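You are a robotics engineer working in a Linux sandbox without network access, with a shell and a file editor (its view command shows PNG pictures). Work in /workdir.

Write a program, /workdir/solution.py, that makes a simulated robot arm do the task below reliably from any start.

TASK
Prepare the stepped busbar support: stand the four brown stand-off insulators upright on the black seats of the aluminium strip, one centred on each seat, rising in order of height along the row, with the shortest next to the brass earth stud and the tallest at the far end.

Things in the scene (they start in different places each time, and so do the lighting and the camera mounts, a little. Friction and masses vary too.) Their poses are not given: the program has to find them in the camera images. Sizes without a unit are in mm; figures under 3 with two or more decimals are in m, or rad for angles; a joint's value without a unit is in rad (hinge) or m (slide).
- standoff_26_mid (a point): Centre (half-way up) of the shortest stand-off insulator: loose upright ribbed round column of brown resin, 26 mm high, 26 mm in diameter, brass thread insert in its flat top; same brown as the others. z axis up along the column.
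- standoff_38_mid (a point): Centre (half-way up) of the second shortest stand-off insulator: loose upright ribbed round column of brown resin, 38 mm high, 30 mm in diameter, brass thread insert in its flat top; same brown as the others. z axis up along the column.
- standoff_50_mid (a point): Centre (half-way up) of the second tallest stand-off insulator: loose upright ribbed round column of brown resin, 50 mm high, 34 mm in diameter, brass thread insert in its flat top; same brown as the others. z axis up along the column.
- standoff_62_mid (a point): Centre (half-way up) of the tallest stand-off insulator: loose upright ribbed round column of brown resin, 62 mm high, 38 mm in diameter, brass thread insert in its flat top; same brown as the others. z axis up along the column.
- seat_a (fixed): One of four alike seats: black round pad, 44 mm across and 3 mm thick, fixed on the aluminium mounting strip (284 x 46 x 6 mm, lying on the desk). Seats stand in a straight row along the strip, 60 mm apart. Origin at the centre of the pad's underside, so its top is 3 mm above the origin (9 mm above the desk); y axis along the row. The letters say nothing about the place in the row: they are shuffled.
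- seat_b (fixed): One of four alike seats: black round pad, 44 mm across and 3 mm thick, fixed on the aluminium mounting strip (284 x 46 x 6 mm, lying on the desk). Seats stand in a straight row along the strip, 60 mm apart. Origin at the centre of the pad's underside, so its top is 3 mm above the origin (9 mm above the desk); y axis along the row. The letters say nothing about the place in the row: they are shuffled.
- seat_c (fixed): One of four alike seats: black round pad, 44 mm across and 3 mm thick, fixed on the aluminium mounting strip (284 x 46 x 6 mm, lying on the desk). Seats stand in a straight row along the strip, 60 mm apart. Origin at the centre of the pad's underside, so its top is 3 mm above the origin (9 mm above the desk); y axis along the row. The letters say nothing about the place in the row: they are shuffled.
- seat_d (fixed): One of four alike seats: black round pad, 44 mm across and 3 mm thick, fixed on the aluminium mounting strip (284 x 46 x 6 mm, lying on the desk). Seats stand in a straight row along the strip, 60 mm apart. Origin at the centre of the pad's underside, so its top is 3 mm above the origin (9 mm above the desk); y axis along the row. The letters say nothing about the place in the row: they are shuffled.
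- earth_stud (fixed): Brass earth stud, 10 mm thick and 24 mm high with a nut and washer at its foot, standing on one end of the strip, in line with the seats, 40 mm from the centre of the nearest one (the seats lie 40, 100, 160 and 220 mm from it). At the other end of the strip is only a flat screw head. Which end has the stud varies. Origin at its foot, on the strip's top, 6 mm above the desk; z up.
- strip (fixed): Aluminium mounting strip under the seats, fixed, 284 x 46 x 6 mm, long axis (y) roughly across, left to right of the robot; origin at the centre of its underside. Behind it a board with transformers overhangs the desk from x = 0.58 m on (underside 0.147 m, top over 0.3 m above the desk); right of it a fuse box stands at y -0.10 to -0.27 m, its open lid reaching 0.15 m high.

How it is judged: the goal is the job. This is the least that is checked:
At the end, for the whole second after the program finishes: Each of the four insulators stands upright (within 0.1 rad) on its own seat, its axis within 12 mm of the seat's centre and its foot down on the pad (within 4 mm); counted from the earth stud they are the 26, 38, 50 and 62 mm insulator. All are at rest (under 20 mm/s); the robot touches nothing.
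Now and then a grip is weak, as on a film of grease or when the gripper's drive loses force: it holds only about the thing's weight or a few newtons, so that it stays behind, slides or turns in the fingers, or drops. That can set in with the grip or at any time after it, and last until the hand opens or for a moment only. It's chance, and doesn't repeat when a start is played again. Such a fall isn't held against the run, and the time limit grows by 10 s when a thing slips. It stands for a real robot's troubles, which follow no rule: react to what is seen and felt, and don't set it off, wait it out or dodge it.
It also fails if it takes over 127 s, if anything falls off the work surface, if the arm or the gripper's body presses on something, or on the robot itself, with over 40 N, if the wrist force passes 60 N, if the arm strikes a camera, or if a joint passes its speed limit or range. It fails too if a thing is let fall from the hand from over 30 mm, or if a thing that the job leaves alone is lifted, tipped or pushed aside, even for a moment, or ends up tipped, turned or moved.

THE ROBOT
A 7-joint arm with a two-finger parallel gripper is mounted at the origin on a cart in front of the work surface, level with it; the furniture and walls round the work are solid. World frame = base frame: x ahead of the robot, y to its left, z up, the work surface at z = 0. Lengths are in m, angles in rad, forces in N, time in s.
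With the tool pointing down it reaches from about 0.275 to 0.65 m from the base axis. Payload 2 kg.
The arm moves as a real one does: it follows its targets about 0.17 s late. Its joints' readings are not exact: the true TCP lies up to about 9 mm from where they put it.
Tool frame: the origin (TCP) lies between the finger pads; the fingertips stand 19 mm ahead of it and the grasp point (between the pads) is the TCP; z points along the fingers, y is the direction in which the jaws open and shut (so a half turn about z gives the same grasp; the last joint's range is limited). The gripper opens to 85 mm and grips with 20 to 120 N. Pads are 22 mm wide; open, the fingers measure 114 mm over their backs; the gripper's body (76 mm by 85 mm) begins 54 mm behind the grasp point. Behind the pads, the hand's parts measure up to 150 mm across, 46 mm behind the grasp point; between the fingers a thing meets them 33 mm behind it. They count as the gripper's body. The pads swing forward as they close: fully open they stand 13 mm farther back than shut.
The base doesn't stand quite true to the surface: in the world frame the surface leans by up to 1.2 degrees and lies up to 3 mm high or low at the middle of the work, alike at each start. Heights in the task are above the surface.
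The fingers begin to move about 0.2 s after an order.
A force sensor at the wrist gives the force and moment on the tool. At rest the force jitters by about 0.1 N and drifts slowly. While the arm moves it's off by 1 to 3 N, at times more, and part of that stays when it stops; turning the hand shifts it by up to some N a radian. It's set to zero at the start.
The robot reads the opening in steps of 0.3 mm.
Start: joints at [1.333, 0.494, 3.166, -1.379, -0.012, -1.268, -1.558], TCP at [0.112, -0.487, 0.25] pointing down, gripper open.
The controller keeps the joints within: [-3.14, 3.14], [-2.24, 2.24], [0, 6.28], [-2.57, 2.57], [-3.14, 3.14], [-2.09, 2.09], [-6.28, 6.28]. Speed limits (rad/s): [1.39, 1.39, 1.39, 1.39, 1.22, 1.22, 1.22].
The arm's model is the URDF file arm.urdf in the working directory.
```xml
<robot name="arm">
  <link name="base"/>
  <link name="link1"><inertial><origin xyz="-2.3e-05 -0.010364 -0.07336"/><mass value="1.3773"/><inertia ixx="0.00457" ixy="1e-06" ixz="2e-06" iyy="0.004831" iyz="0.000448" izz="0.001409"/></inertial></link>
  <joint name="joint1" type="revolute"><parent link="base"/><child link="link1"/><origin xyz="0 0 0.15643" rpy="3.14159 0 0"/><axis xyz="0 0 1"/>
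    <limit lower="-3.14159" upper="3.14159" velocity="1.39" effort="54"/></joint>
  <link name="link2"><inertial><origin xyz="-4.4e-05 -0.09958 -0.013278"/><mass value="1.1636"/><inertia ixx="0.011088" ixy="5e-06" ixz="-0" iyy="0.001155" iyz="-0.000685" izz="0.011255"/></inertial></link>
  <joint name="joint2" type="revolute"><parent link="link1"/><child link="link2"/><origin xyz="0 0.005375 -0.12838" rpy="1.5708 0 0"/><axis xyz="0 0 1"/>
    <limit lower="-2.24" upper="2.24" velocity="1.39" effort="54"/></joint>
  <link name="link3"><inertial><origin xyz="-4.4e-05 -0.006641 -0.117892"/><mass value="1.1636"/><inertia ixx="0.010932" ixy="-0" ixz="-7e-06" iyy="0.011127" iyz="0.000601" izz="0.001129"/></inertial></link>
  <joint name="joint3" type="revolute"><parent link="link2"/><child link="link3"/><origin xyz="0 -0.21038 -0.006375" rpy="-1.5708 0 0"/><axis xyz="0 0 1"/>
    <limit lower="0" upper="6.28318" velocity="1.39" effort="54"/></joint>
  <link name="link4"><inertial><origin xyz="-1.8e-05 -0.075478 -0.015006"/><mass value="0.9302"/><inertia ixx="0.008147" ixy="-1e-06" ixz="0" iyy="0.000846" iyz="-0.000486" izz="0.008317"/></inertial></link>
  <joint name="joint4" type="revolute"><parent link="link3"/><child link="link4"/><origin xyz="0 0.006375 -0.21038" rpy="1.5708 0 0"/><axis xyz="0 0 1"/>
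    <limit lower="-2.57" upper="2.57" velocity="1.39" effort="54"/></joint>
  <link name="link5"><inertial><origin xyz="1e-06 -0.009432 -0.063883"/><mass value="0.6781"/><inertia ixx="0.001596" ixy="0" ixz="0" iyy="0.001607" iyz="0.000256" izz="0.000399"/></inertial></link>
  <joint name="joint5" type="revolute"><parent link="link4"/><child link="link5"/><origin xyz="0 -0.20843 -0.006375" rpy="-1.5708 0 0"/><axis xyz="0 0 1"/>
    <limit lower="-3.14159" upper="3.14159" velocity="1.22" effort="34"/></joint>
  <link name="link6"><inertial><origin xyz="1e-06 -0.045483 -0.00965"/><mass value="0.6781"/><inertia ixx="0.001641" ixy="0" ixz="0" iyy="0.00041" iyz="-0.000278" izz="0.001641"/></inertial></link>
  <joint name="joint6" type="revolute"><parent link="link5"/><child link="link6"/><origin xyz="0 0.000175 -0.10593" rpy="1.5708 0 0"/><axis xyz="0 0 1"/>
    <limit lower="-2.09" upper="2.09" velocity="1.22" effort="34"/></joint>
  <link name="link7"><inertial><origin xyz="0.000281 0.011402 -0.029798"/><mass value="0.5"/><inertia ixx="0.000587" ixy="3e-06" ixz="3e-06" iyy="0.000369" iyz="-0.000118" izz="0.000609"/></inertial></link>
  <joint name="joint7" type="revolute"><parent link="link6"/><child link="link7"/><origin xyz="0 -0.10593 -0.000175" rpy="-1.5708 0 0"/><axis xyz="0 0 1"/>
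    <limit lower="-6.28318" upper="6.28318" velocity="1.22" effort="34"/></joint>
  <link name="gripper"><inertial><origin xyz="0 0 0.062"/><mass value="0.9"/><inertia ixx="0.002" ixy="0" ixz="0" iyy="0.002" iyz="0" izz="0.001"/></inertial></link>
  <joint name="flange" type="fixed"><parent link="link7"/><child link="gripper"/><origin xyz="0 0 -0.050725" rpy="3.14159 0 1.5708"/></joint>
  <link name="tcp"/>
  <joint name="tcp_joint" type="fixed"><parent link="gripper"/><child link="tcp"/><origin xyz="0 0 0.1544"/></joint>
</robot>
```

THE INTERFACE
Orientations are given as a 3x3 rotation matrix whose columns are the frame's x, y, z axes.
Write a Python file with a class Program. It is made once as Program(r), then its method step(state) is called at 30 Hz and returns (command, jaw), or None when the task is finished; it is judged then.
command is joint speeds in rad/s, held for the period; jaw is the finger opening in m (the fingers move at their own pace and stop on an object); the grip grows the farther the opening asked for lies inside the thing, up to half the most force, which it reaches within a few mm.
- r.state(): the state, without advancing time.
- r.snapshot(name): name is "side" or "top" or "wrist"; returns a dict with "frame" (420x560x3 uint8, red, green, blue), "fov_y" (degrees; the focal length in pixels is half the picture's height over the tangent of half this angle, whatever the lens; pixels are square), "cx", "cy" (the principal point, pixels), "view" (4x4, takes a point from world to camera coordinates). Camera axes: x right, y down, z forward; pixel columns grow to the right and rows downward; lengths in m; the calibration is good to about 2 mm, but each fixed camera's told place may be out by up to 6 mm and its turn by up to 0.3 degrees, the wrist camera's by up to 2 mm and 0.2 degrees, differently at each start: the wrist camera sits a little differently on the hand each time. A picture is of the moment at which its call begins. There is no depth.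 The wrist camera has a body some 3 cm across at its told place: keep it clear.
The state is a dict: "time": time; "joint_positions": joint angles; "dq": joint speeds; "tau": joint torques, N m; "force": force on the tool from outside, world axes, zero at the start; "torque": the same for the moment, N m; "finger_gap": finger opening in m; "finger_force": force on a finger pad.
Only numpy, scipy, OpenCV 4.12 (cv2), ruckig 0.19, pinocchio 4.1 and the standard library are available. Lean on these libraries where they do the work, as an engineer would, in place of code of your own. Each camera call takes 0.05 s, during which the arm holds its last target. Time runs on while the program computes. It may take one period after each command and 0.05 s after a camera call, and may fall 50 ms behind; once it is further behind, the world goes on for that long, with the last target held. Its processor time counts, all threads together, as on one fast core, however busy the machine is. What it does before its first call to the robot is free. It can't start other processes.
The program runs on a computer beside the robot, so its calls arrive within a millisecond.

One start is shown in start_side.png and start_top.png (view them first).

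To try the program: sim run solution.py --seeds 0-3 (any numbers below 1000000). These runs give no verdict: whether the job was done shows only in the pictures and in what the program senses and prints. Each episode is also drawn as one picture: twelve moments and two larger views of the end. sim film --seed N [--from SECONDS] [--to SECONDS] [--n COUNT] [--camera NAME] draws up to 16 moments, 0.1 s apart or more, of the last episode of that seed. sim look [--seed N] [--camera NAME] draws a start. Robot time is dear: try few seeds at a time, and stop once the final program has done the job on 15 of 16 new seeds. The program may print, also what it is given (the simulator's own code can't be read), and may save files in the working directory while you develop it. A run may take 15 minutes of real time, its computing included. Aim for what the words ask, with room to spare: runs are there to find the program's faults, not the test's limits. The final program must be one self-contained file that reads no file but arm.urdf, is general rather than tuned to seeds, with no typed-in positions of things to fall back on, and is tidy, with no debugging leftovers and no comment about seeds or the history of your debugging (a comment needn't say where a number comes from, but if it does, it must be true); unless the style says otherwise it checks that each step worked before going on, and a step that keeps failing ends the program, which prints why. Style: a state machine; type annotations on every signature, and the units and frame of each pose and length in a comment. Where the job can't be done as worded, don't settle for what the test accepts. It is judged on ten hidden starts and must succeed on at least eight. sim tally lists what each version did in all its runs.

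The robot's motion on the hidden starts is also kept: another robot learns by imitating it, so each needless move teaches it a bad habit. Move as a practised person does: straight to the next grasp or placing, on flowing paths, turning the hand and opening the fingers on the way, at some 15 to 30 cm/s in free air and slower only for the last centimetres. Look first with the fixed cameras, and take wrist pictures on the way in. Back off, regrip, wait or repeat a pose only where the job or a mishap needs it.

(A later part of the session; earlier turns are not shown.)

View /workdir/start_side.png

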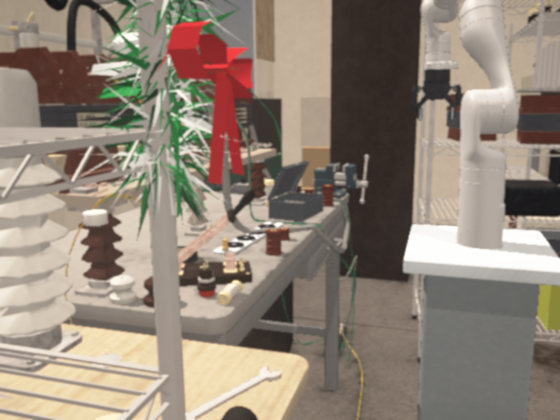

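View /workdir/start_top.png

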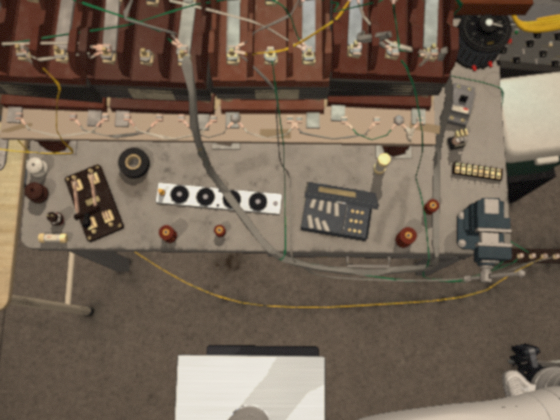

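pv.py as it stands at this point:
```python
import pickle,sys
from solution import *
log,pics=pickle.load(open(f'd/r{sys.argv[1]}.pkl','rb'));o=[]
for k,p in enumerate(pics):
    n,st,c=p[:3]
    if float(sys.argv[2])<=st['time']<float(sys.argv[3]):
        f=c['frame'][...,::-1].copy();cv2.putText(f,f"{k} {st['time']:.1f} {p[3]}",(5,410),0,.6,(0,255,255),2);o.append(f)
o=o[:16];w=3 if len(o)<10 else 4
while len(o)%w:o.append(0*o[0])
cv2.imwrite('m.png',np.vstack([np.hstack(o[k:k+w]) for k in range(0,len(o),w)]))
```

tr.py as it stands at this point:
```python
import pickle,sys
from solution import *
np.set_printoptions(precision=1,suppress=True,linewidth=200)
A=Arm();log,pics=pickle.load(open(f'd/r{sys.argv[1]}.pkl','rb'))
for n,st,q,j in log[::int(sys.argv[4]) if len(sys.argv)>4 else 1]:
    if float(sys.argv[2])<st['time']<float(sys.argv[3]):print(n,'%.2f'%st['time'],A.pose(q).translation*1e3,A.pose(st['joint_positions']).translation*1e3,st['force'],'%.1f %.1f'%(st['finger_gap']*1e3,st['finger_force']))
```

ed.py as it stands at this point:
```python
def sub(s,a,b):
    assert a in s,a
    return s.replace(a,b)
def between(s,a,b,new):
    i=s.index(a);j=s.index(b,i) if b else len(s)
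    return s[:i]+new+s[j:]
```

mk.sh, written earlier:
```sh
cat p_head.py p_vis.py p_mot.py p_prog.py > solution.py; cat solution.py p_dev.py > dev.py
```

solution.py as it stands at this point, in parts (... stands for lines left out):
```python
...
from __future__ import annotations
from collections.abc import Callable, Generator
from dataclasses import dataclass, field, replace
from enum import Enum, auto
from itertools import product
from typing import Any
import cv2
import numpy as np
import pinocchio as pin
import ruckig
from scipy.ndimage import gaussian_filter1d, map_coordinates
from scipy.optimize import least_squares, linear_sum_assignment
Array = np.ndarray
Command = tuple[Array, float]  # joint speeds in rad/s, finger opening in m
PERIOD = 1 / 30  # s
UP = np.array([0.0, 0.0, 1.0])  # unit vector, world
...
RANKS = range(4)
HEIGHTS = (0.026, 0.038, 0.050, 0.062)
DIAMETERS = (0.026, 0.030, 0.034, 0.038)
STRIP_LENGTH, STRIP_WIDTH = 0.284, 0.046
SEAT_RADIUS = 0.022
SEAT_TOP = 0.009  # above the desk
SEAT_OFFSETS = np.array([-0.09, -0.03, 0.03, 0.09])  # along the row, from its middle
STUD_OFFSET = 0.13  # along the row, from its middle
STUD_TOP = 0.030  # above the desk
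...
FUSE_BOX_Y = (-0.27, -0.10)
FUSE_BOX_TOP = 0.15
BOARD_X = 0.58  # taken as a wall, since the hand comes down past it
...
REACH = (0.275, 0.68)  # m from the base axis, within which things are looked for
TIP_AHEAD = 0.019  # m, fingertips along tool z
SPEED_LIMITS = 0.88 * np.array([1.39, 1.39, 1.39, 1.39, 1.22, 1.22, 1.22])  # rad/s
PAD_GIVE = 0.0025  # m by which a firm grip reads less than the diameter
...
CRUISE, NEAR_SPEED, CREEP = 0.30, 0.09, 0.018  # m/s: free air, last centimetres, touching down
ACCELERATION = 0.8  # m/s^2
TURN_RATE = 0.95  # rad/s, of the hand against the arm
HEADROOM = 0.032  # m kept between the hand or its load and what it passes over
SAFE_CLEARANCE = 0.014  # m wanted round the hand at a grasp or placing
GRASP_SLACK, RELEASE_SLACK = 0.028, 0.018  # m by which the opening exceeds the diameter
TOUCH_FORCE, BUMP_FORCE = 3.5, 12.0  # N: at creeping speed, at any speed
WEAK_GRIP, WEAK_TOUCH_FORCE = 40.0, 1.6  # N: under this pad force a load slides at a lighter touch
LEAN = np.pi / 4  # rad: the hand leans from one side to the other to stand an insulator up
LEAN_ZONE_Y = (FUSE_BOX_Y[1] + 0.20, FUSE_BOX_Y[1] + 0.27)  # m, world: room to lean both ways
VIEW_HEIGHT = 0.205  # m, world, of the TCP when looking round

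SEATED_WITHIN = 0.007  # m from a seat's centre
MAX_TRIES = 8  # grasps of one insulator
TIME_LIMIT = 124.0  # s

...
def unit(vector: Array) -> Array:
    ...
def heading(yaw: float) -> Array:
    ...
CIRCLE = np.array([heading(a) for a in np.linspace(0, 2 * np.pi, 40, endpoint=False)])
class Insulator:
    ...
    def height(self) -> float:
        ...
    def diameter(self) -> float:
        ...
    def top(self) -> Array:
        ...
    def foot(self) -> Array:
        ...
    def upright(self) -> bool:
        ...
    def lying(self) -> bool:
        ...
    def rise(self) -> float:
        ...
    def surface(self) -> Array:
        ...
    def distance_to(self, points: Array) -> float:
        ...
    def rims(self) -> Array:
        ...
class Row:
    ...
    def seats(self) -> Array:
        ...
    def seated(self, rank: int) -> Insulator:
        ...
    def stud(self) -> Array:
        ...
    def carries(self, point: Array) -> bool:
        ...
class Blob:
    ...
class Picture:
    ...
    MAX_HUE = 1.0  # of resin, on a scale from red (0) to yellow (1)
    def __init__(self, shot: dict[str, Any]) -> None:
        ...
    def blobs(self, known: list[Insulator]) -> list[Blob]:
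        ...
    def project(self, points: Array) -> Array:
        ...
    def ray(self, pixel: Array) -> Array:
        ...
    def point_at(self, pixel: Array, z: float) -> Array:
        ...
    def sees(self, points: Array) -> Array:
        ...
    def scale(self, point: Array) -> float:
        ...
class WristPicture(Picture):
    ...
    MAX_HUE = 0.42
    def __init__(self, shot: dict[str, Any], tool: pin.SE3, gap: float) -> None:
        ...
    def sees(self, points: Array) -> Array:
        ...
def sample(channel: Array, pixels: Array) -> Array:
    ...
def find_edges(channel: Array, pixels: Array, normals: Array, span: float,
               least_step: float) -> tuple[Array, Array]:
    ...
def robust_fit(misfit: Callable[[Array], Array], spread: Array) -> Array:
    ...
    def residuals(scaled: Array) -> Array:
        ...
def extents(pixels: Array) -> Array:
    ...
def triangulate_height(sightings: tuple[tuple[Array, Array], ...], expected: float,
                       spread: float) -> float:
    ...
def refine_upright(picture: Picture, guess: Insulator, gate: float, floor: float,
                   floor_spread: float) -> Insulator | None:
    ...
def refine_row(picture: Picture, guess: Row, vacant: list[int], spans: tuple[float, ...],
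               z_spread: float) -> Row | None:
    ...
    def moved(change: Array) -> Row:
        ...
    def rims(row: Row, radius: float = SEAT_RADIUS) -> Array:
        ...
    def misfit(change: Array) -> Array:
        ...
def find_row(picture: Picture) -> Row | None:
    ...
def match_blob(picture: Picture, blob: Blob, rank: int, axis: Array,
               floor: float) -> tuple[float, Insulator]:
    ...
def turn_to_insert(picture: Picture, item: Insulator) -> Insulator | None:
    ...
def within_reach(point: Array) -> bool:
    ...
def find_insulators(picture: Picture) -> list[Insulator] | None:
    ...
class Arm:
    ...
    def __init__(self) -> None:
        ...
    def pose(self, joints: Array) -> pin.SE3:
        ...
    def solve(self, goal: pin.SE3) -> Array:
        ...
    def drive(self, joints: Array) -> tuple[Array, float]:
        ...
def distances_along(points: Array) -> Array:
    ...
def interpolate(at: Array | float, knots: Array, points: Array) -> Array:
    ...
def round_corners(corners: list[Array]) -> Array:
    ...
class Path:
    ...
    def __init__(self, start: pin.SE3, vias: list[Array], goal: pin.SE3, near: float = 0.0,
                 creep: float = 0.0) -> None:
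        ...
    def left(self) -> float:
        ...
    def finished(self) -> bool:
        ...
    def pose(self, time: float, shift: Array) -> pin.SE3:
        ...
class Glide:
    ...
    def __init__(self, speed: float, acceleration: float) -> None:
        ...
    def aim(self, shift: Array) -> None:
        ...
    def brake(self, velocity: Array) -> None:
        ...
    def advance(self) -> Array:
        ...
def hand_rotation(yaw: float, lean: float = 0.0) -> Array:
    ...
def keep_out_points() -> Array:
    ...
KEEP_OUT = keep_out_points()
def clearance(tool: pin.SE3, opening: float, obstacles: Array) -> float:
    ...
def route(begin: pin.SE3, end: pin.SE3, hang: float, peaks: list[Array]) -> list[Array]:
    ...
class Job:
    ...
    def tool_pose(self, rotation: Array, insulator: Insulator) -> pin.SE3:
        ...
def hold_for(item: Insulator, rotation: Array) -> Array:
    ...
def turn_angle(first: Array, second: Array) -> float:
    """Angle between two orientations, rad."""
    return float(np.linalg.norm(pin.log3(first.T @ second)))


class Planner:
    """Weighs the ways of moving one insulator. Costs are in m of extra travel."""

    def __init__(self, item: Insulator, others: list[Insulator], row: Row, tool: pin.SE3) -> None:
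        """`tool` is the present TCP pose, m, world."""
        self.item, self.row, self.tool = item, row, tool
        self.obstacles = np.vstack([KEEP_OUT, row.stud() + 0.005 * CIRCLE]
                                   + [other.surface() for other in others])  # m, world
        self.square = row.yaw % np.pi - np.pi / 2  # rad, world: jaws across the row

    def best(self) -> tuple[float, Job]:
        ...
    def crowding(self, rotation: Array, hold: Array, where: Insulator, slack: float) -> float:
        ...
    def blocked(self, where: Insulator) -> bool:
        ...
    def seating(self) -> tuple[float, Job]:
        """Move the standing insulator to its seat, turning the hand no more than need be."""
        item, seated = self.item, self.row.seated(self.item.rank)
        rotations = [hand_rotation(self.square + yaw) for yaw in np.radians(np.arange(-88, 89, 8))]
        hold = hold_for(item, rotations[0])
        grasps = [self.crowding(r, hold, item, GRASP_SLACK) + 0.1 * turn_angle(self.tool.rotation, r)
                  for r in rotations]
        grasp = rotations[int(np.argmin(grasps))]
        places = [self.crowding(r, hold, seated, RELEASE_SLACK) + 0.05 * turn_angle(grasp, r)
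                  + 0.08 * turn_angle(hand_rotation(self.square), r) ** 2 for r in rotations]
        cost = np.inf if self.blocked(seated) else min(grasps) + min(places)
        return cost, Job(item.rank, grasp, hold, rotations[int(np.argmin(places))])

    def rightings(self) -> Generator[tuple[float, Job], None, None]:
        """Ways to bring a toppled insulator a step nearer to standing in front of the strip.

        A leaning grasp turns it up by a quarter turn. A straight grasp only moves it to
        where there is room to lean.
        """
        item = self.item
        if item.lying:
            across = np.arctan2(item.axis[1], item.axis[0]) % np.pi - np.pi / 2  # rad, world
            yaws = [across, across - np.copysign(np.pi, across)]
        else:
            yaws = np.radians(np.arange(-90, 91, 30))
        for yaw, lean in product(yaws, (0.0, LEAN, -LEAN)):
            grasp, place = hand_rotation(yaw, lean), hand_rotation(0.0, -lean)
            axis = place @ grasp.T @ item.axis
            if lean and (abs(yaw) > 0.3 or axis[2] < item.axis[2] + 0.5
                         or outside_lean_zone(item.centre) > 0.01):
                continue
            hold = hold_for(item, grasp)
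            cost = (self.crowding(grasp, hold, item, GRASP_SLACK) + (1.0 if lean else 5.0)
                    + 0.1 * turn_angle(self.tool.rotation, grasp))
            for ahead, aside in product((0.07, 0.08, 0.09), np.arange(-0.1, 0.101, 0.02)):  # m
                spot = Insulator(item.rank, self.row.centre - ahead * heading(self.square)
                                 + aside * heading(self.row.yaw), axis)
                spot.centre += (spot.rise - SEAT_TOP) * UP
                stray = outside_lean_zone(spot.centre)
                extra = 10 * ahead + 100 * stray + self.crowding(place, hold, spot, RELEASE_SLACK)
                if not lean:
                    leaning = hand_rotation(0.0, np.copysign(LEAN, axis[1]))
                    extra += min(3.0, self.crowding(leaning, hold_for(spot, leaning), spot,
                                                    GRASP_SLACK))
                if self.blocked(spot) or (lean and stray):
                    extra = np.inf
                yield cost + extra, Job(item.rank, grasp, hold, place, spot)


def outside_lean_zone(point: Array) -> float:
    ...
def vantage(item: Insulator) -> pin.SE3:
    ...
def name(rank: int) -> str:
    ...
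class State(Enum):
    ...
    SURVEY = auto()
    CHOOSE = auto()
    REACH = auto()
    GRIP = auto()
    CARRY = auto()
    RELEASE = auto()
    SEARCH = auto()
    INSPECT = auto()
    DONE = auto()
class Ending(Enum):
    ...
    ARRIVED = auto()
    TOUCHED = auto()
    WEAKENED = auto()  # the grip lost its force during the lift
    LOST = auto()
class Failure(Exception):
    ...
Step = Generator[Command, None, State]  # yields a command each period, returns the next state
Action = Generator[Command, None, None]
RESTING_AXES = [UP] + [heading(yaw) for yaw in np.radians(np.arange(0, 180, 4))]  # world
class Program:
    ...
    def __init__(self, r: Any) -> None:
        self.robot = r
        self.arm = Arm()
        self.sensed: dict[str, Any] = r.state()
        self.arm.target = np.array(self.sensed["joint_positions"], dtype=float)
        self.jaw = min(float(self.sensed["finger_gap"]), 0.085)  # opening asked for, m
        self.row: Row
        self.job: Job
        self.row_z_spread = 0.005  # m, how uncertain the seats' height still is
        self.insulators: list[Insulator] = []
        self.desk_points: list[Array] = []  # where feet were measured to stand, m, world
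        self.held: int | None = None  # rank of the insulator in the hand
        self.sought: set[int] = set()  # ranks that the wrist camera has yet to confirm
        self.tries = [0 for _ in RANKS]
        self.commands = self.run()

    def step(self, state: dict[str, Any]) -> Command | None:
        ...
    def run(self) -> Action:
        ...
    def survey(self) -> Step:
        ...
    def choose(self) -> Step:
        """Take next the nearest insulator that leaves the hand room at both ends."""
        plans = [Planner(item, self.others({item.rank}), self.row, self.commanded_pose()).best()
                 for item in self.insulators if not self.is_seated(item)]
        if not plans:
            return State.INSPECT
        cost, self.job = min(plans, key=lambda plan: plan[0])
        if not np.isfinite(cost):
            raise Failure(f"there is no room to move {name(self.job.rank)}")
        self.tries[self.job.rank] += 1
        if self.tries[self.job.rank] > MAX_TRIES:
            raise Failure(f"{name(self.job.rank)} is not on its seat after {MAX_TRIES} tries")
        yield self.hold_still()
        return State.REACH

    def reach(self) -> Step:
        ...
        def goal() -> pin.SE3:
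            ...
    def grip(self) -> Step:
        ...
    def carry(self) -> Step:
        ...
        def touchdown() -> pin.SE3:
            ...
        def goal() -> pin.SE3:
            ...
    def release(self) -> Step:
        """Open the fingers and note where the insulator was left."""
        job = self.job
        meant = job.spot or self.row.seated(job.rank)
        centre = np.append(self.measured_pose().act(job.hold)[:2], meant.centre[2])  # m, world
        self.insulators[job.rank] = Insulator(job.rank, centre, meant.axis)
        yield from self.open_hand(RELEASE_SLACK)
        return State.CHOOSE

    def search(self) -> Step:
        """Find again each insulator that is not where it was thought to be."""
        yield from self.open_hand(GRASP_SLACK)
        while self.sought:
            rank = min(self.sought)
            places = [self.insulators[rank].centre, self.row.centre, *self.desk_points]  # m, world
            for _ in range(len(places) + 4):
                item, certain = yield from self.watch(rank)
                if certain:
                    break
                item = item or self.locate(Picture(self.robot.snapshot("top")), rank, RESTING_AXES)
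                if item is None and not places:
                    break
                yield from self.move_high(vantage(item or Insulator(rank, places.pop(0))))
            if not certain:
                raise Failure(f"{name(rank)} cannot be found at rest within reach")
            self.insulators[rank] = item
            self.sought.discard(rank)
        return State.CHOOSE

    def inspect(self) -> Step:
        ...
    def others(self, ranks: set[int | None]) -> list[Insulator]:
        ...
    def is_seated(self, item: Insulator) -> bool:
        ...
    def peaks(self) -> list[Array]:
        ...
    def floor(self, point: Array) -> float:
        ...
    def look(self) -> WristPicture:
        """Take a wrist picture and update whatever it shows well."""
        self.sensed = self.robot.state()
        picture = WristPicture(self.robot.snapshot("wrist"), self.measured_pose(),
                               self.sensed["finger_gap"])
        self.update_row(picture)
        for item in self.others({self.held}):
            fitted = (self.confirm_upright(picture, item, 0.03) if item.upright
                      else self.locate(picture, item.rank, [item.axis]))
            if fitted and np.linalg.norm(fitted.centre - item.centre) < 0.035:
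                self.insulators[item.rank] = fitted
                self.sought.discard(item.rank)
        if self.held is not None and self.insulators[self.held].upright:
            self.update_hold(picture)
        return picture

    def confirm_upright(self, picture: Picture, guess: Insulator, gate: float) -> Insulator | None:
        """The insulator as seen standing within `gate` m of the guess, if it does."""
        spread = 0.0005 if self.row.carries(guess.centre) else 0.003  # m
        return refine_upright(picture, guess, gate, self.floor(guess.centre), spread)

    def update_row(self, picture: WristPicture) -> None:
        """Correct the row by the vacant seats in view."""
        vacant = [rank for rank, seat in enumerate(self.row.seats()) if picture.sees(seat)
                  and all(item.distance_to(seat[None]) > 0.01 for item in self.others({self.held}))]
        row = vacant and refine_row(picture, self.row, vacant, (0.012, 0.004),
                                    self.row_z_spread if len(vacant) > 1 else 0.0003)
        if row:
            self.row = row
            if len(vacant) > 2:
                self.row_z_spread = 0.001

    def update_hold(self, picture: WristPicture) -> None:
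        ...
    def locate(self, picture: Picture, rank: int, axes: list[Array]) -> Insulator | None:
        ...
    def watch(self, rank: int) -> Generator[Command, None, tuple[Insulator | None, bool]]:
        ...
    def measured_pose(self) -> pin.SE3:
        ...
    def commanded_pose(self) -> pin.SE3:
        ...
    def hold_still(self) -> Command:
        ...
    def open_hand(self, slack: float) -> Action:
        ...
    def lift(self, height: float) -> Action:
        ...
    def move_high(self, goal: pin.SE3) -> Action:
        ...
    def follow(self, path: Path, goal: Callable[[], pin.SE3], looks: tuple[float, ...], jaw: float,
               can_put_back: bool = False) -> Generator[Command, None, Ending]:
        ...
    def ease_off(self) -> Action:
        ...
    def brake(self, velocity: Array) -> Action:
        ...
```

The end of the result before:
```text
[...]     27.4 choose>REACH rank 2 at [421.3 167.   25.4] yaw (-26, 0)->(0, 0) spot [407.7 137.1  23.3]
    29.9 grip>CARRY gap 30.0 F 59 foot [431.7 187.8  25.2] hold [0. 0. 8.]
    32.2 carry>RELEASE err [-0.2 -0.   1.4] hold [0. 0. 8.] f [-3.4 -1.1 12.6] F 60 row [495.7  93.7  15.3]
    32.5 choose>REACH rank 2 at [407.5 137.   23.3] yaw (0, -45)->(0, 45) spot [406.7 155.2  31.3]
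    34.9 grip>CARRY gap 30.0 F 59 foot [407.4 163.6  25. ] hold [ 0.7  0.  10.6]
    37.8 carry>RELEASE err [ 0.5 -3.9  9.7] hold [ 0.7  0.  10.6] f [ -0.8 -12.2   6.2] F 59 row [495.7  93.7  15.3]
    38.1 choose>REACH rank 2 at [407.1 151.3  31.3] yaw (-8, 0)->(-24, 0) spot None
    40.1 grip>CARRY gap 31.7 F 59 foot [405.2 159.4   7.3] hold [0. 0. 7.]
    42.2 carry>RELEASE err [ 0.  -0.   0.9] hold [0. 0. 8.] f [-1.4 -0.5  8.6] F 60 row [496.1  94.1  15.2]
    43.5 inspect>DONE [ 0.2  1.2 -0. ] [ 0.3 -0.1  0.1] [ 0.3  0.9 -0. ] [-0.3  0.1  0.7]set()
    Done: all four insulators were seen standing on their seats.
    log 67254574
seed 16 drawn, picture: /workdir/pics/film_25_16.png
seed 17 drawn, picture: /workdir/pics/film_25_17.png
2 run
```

```bash
cd /workdir; python3 pv.py 79405000 6.8 14.5; mv m.png m2.png; python3 pv.py 76939626 18 24; python3 tr.py 67254574 37.2 38.1 2
```

View /workdir/m.png

View /workdir/m2.png

```bash
cd /workdir; sim film --seed 17 --from 35 --to 39 --n 9 --camera side
```

```text
carry 37.25 [406.7 163.1  57.5] [405.8 162.1  66.6] [0.1 0.8 0.1] 30.0 59.2
carry 37.32 [406.7 163.2  53.8] [405.9 162.5  63.2] [ 1.4  0.7 -0.9] 30.0 59.2
carry 37.38 [406.7 163.2  50.9] [406.  162.8  59.8] [ 2.2  0.2 -2.1] 30.0 59.2
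carry 37.45 [406.7 163.2  49.6] [406.2 163.1  56.2] [ 1.4  0.1 -1.2] 30.0 59.2
carry 37.52 [406.7 163.2  48.4] [406.1 163.5  53. ] [ 1.1  2.2 -1.5] 30.0 59.2
carry 37.58 [406.7 163.2  47.2] [406.  163.7  50.5] [ 0.2  0.7 -1.1] 30.0 59.2
carry 37.65 [406.7 163.2  46. ] [406.  163.1  49.1] [ 0.  -8.6  4.2] 30.0 59.2
carry 37.72 [406.7 163.2  44.8] [406.6 160.6  48.8] [-1.2 -9.3  5.2] 30.0 59.2
release 37.78 [406.9 159.7  48.6] [407.2 158.9  48.4] [ -0.8 -12.2   6.2] 30.0 59.2
release 37.85 [406.9 159.7  48.6] [407.2 158.6  47.3] [ 0.7 -3.2 -4.7] 30.0 59.2
release 37.92 [406.9 159.7  48.6] [406.6 158.6  46.9] [-0.3 -2.3 -2.5] 30.0 59.2
release 37.98 [406.9 159.7  48.6] [406.5 158.5  47.3] [-0.6 -2.2 -1.8] 30.0 59.2
choose 38.05 [406.9 159.7  48.6] [406.6 158.5  47.8] [-0.4 -1.2  0.1] 38.5 0.0
```

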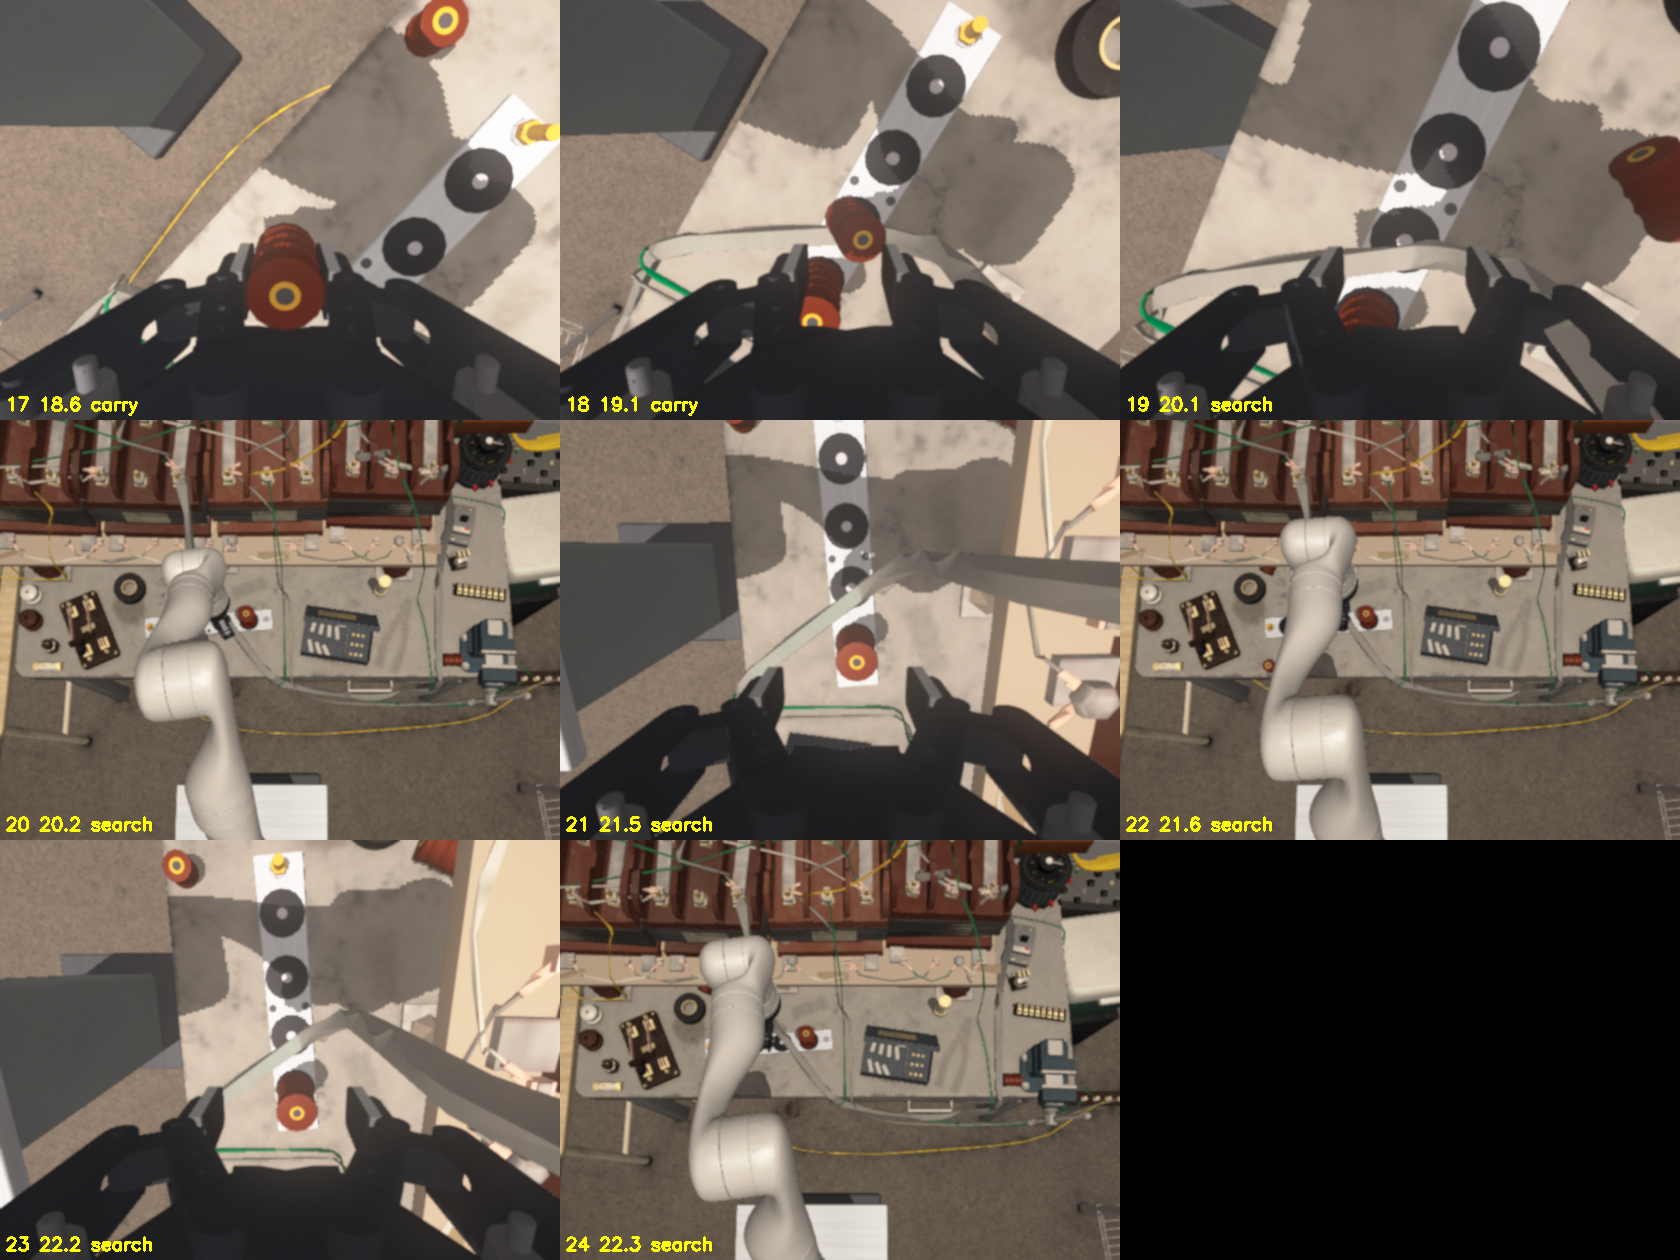

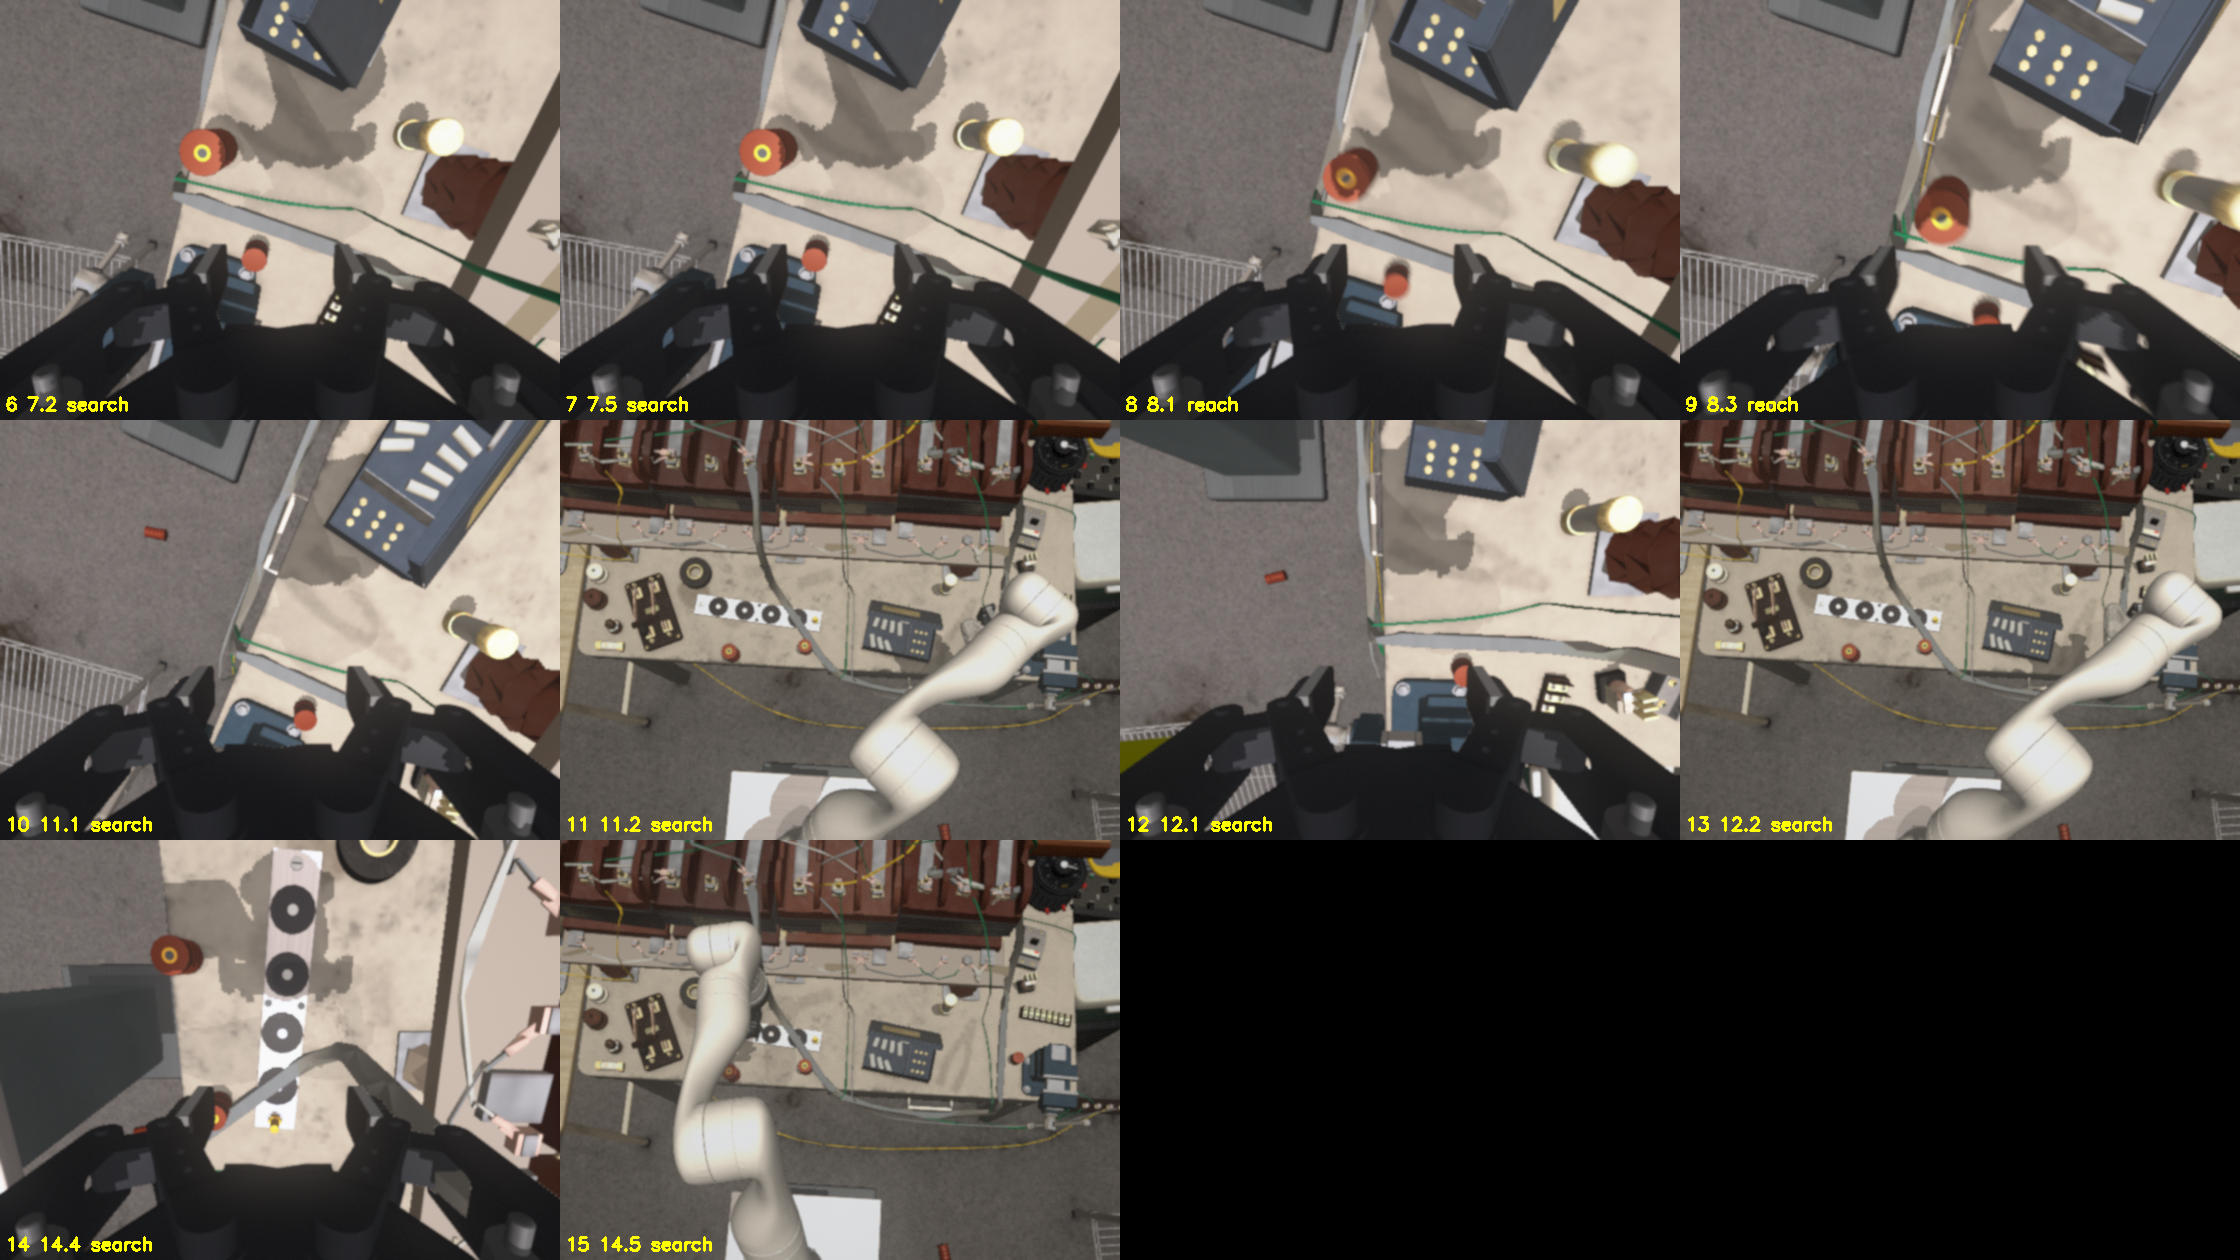

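```text
picture: /workdir/pics/part_0_17.png
```

```bash
cd /workdir; python3 - <<'E'
from ed import *
s=open('p_head.py').read()
s=sub(s,"(FUSE_BOX_Y[1] + 0.20, FUSE_BOX_Y[1] + 0.27)","(FUSE_BOX_Y[1] + 0.19, FUSE_BOX_Y[1] + 0.218)")
open('p_head.py','w').write(s)
s=open('p_mot.py').read()
s=sub(s,"np.arange(-0.1, 0.101, 0.02)","np.arange(-0.09, 0.091, 0.012)")
s=sub(s,'''row: Row, tool: pin.SE3) -> None:
        """`tool` is the present TCP pose, m, world."""
        self.item, self.row, self.tool = item, row, tool''','''row: Row, tool: pin.SE3,
                 parked: bool) -> None:
        """`tool` is the present TCP pose (m, world); `parked`, if the hand laid the item there."""
        self.item, self.others, self.row, self.tool, self.parked = item, others, row, tool, parked''')
s=sub(s,'''min(grasps) + min(places)
''','''min(grasps) + min(places)
        if any(not other.upright and np.linalg.norm(other.centre - seated.centre) < 0.11
               for other in self.others):
            cost += 12.0  # it would hem in a toppled one
''')
s=sub(s,'''            cost = (self.crowding(grasp, hold, item, GRASP_SLACK) + (1.0 if lean else 5.0)
''','''            effort = 1.0 if lean else 50.0 if self.parked else 5.0
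            cost = (effort + self.crowding(grasp, hold, item, GRASP_SLACK)
''')
open('p_mot.py','w').write(s)
s=open('p_prog.py').read()
s=sub(s,'''self.row, self.commanded_pose()).best()
''','''self.row, self.commanded_pose(),
                         item.rank in self.parked).best()
''')
s=sub(s,"        self.tries = [","        self.parked: set[int] = set()  # ranks that the hand has laid down to be stood up\n        self.tries = [")
s=sub(s,"centre, meant.axis)\n","centre, meant.axis)\n        if not meant.upright:\n            self.parked.add(job.rank)\n")
s=sub(s,"            self.sought.discard(rank)\n","            self.sought.discard(rank)\n            self.parked.discard(rank)\n")
s=sub(s,"else self.locate(picture, item.rank, [item.axis]))","else self.confirm_toppled(picture, item))")
s=sub(s,"    def update_row(",'''    def confirm_toppled(self, picture: Picture, guess: Insulator) -> Insulator | None:
        """The insulator as seen, if the guessed axis fits it better than quite different ones."""
        rivals = [axis for axis in RESTING_AXES[::5] if abs(axis @ guess.axis) < 0.85]
        item = self.locate(picture, guess.rank, [guess.axis, *rivals])
        return item if item and item.axis is guess.axis else None

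    def update_row(''')
open('p_prog.py','w').write(s)
E
sh mk.sh; awk 'length>100{print FILENAME":"FNR": "$0}' p_head.py p_vis.py p_mot.py p_prog.py; python3 -m pyflakes solution.py 2>&1 | head; sim run f_topple.py --seeds 16; sim run dev.py --seeds 20-23
```

```text
p_mot.py:91:         speed = np.minimum(speed, np.sqrt(1.3 * ACCELERATION / (np.linalg.norm(bend, axis=1) + 1e-6)))
p_mot.py:279:         grasps = [self.crowding(r, hold, item, GRASP_SLACK) + 0.1 * turn_angle(self.tool.rotation, r)
p_prog.py:90:         raise Failure(f"the top camera shows no {'four insulators' if row else 'strip with a stud'}")
p_prog.py:247:         return [self.row.stud()] + [item.centre + item.rise * UP for item in self.others({self.held})]
p_prog.py:415:             lost = self.held is not None and self.sensed["finger_gap"] < DIAMETERS[self.held] - 0.008
seed 16: ran (47.05 s, 0.07 s of it while the program computed)
  peaks (forces smoothed over 0.04 s; joint_speed as a share of its limit): {'wrist_N': 10.86, 'joint_speed': 0.88}
  printed:
    0.1 choose>REACH rank 0 at [ 486.5 -386.6   13. ] yaw (13, 0)->(13, 0) spot None
    3.0 grip>CARRY gap 22.6 F 59 foot [ 491.9 -373.3    1.9] hold [ 0.  0. 14.]
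    6.5 carry>RELEASE err [0.2 0.  1.6] hold [ 0.   0.  13.7] f [-2.7 -0.3  9.7] F 60 row [491.4 112.2  15.4]
    6.8 choose>REACH rank 3 at [418.5  64.   37.3] yaw (14, 0)->(14, 0) spot None
    8.8 grip>CARRY gap 35.7 F 60 foot [418.5  63.8   7.2] hold [ 0.  0. 13.]
    14.1 carry>SEARCH err [-46.8 -46.3  62.3] hold [ 0.  0. 13.] f [-1.  -0.7  0.1] F 0 row [490.8 111.7  16.3]
    16.4 search>CHOOSE [489.4  21.6  28.6] [ 410.6 -347.3   20.3] [405.5 241.1  34.8] [420.7 176.4  24.5][-4.4 -9.  -0. ]
    16.4 choose>REACH rank 1 at [ 410.6 -347.3   20.3] yaw (54, 0)->(14, 0) spot None
    20.8 grip>CARRY gap 27.5 F 59 foot [ 410.3 -347.3    0. ] hold [0. 0. 8.]
    24.2 carry>RELEASE err [ 0.1 -0.1  2.3] hold [0.  0.  6.8] f [-2.3 -0.9  9.5] F 60 row [491.3 112.   15.6]
    24.5 choose>REACH rank 3 at [420.7 176.4  24.5] yaw (-26, 0)->(0, 0) spot [401.2 108.1  25.6]
    26.9 grip>CARRY gap 34.2 F 55 foot [435.8 206.   25.3] hold [0. 0. 6.]
    29.4 carry>RELEASE err [-0.2 -0.1 -1.7] hold [0. 0. 6.] f [-3.8 -1.  12.8] F 56 row [490.5 111.1  15.6]
    29.7 choose>REACH rank 3 at [400.9 108.1  25.6] yaw (0, -45)->(0, 45) spot [420.4 107.   37.6]
    32.1 grip>CARRY gap 34.5 F 60 foot [401.  141.5  26.1] hold [-4.9 -0.  13.4]
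    35.6 carry>RELEASE err [-0.1  0.   1.2] hold [-4.9 -0.  13.4] f [-1.7  1.1  7.8] F 60 row [490.9 110.6  16.1]
    35.9 choose>REACH rank 3 at [420.3 107.   37.6] yaw (6, 0)->(6, 0) spot None
    38.0 grip>CARRY gap 35.7 F 60 foot [419.1 109.    7.6] hold [ 0.  0. 13.]
    39.9 carry>RELEASE err [-0.1 -0.   2.3] hold [ 0.   0.  14.7] f [-1.6 -0.5  6.5] F 60 row [490.2 110.9  15.4]
    40.2 choose>REACH rank 2 at [406.3 241.8  36.5] yaw (6, 0)->(6, 0) spot None
    42.3 grip>CARRY gap 31.7 F 59 foot [405.5 241.1   8.8] hold [0. 0. 7.]
    44.4 carry>RELEASE err [-0.1 -0.   1.6] hold [0.  0.  7.3] f [-2.1 -0.9  7.4] F 60 row [490.2 110.9  15.4]
    45.7 inspect>DONE [1.3 0.3 0.1] [ 1.3 -0.3  0. ] [-0.7  0.5  0. ] [-0.6  1.6  0.4]set()
    Done: all four insulators were seen standing on their seats.
    log 79748751
seed 16 drawn, picture: /workdir/pics/film_26_16.png
1 run
seed 20: ran (24.65 s)
  peaks (forces smoothed over 0.04 s; joint_speed as a share of its limit): {'wrist_N': 7.37, 'joint_speed': 0.61}
  printed:
    0.1 choose>REACH rank 2 at [ 408.7 -367.9   25. ] yaw (8, 0)->(8, 0) spot None
    2.7 grip>CARRY gap 31.7 F 59 foot [ 411.9 -350.     0.6] hold [0. 0. 7.]
    6.1 carry>RELEASE err [-0.   0.1  4. ] hold [0.  0.  6.8] f [-1.2  0.   7.5] F 60 row [486.8 115.2  14.5]
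    6.4 choose>REACH rank 3 at [405.9 218.5  31. ] yaw (8, 0)->(8, 0) spot None
    8.5 grip>CARRY gap 35.7 F 60 foot [401.4 226.6   8.5] hold [ 0.  0. 13.]
    10.3 carry>RELEASE err [-0.2 -0.1  3.6] hold [ 0.   0.  13.4] f [-1.4 -1.   6.8] F 60 row [486.8 114.2  14.5]
    10.6 choose>REACH rank 0 at [415.   46.2  17. ] yaw (8, 0)->(8, 0) spot None
    13.0 grip>CARRY gap 22.9 F 59 foot [415.5  46.4   6.5] hold [ 0.  0. 14.]
    14.7 carry>RELEASE err [ 0.3 -0.   1.3] hold [ 0.   0.  14.5] f [-1.4 -0.4  9.1] F 59 row [487.  114.9  14.4]
    15.0 choose>REACH rank 1 at [ 492.1 -414.    19. ] yaw (8, 0)->(8, 0) spot None
    18.6 grip>CARRY gap 27.5 F 59 foot [ 495.2 -397.1    0.1] hold [0. 0. 8.]
    22.1 carry>RELEASE err [0.1 0.1 3. ] hold [0.  0.  6.8] f [-1.2 -0.   8. ] F 60 row [486.6 115.4  14.4]
    23.3 inspect>DONE [-0.1 -1.5  0.1] [-0.2 -1.2 -0. ] [-0.1 -0.7  0.3] [-0.5  0.2  0.4]set()
    Done: all four insulators were seen standing on their seats.
    log 66480431
seed 21: ran (33.08 s)
  peaks (forces smoothed over 0.04 s; joint_speed as a share of its limit): {'wrist_N': 7.74, 'joint_speed': 0.78}
  printed:
    0.1 choose>REACH rank 3 at [ 499.7 -374.8   31. ] yaw (34, 0)->(34, 0) spot None
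    2.9 grip>CARRY gap 35.9 F 60 foot [ 496.  -369.8    0. ] hold [ 0.  0. 13.]
    6.7 carry>RELEASE err [-0.2 -0.1 -0.5] hold [ 0.  0. 12.] f [-1.8 -0.2  7.7] F 61 row [493.8 126.2  16.5]
    7.0 choose>REACH rank 2 at [412.  200.7  25. ] yaw (35, 0)->(11, 0) spot None
    9.3 grip>CARRY gap 32.0 F 59 foot [398.9 196.7   6.7] hold [0. 0. 7.]
    11.6 carry>RELEASE err [-0.  -0.1  0.2] hold [0.  0.  6.3] f [-1.9  0.3  7.3] F 60 row [494.1 126.   15.8]
    11.9 choose>REACH rank 1 at [418.7  34.8  25.8] yaw (83, 0)->(27, 0) spot None
    14.7 grip>CARRY gap 27.5 F 59 foot [418.2  33.4   4.4] hold [0. 0. 8.]
    17.2 carry>RELEASE err [ 0.1 -0.1  0.7] hold [0.  0.  6.8] f [-1.5 -0.6  7.2] F 59 row [493.1 125.5  17.2]
    17.5 choose>REACH rank 3 at [468.3  47.9  48.8] yaw (11, 0)->(11, 0) spot None
    19.6 grip>CARRY gap 35.7 F 60 foot [487.2  37.4  17.1] hold [ 0.  0. 13.]
    19.9 carry>RELEASE err [0.4 0.9 0.4] hold [ 0.   0.  12.8] f [-2.3 -0.5  8.3] F 60 row [494.  126.2  17.1]
    20.2 choose>REACH rank 0 at [ 410.4 -348.1   14.3] yaw (51, 0)->(35, 0) spot None
    23.9 grip>CARRY gap 22.9 F 58 foot [ 409.9 -348.5   -1.4] hold [ 0.  0. 14.]
    27.8 carry>RELEASE err [ 0.1 -0.1  2.4] hold [ 0.   0.  12.2] f [-1.7 -1.   6.6] F 59 row [493.1 125.4  17.1]
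    29.2 inspect>SEARCH [0.5 0.8 0. ] [0.  0.3 0. ] [-0.3  0.9 -0. ] [1.2 1.7 0.1]{3}
    31.0 search>CHOOSE [500.8 216.   30.1] [497.1 156.3  36.1] [492.3  96.7  42. ] [488.   36.6  48.1]
    31.7 inspect>DONE [ 1.6  1.  -0. ] [1.4 0.2 0. ] [ 1.2  0.9 -0. ] [ 1.4  1.2 -0. ]set()
    Done: all four insulators were seen standing on their seats.
    log 74960695
seed 22: ran (27.57 s, 0.08 s of it while the program computed)
  peaks (forces smoothed over 0.04 s; joint_speed as a share of its limit): {'wrist_N': 8.25, 'joint_speed': 0.78}
  printed:
    0.2 choose>REACH rank 0 at [ 492.6 -381.8   13. ] yaw (9, 0)->(9, 0) spot None
    3.0 grip>CARRY gap 22.9 F 59 foot [ 497.6 -369.4    0.6] hold [ 0.  0. 14.]
    6.5 carry>RELEASE err [0.  0.  2.9] hold [ 0.   0.  13.1] f [-3.1 -0.1 10.1] F 60 row [488.8  96.8  13.1]
    6.8 choose>REACH rank 3 at [418.3  47.5  35.7] yaw (10, 0)->(10, 0) spot None
    8.8 grip>CARRY gap 35.9 F 60 foot [418.4  47.5   5.5] hold [ 0.  0. 13.]
    The grip on the 62 mm insulator gave way in the lift; putting it back.
    9.1 carry>CARRY err [-0.6 -0.  11.9] hold [ 0.  0. 13.] f [ 0.2 -0.7 -1.2] F 20 row [488.4  96.4  13.5]
    10.2 carry>RELEASE err [-0.2 -0.1 -0.7] hold [ 0.   0.  13.5] f [-0.2  0.3  1.7] F 20 row [488.5  96.2  14. ]
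    10.5 choose>REACH rank 3 at [418.2  47.4  36.5] yaw (10, 0)->(10, 0) spot None
    11.2 grip>CARRY gap 35.9 F 60 foot [417.8  47.1   5.3] hold [ 0.  0. 13.]
    13.0 carry>RELEASE err [-0.3 -0.   3.9] hold [ 0.   0.  13.2] f [-2.  -0.6  7.5] F 60 row [487.6  95.6  13.5]
    13.3 choose>REACH rank 1 at [403.7 229.9  23.1] yaw (9, 0)->(9, 0) spot None
    15.4 grip>CARRY gap 27.5 F 59 foot [404.3 228.6   7.6] hold [0. 0. 8.]
    17.7 carry>RELEASE err [-0.1 -0.1  2.1] hold [0.  0.  8.3] f [-2.6 -0.7  8.1] F 60 row [488.5  96.   12.6]
    18.0 choose>REACH rank 2 at [ 405.8 -341.8   25.1] yaw (50, 0)->(18, 0) spot None
    21.5 grip>CARRY gap 32.0 F 59 foot [ 404.9 -341.4   -2.2] hold [0. 0. 7.]
    24.9 carry>RELEASE err [-0.2 -0.2  4.5] hold [0.  0.  5.2] f [-2.1 -0.8  8.2] F 60 row [488.3  95.7  12.5]
    26.2 inspect>DONE [ 0.8 -0.2  0.1] [-0.1  0.1  0. ] [ 0.2 -0.8 -0. ] [-0.4  1.3  0.2]set()
    Done: all four insulators were seen standing on their seats.
    log 79723326
seed 23: ran (29.08 s)
  peaks (forces smoothed over 0.04 s; joint_speed as a share of its limit): {'wrist_N': 7.74, 'joint_speed': 0.77}
  printed:
    0.1 choose>REACH rank 2 at [ 494.  -392.4   25. ] yaw (11, 0)->(27, 0) spot None
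    2.9 grip>CARRY gap 31.7 F 60 foot [ 498.  -381.1    1.9] hold [0. 0. 7.]
    6.3 carry>RELEASE err [-0.2  0.   3.1] hold [0.  0.  6.5] f [-2.7 -0.   7.5] F 60 row [493.7 127.3  15.4]
    6.6 choose>REACH rank 3 at [407.2 174.6  31. ] yaw (27, 0)->(11, 0) spot None
    8.7 grip>CARRY gap 35.7 F 60 foot [398.9 181.7   8.2] hold [ 0.  0. 13.]
    11.0 carry>RELEASE err [-0.  -0.1 -1.1] hold [ 0.   0.  12.6] f [-2.7 -0.2  8.7] F 61 row [493.4 126.9  17.4]
    11.3 choose>REACH rank 1 at [419.8  82.4  27.6] yaw (59, 0)->(19, 0) spot None
    13.5 grip>CARRY gap 27.5 F 59 foot [419.3  82.    6.6] hold [0. 0. 8.]
    15.7 carry>RELEASE err [ 0.1 -0.1  0.3] hold [0.  0.  7.4] f [-2.4 -0.3  7.4] F 59 row [492.6 126.7  18.3]
    16.0 choose>REACH rank 0 at [ 412.7 -344.1   14.7] yaw (51, 0)->(35, 0) spot None
    19.8 grip>CARRY gap 22.6 F 59 foot [ 412.  -344.    -0.2] hold [ 0.  0. 14.]
    23.7 carry>RELEASE err [ 0.1 -0.1  2. ] hold [ 0.   0.  12.5] f [-2.1 -0.1  6.9] F 59 row [492.4 126.4  18.3]
    25.1 inspect>SEARCH [0.8 0.5 0. ] [0.5 0.1 0. ] [ 0.8  0.7 -0. ] [ 0.3  1.  -0.3]{3}
    27.0 search>CHOOSE [499.8 216.9  31.3] [495.3 156.5  37.3] [492.1  97.2  43.2] [487.3  37.1  49.3]
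    27.7 inspect>DONE [ 1.2  0.5 -0. ] [ 1.1 -0.  -0. ] [ 1.4  0.4 -0. ] [ 1.1  0.6 -0. ]set()
    Done: all four insulators were seen standing on their seats.
    log 65764909
seed 20 drawn, picture: /workdir/pics/film_30_20.png
seed 21 drawn, picture: /workdir/pics/film_30_21.png
seed 22 drawn, picture: /workdir/pics/film_30_22.png
seed 23 drawn, picture: /workdir/pics/film_30_23.png
4 run
```

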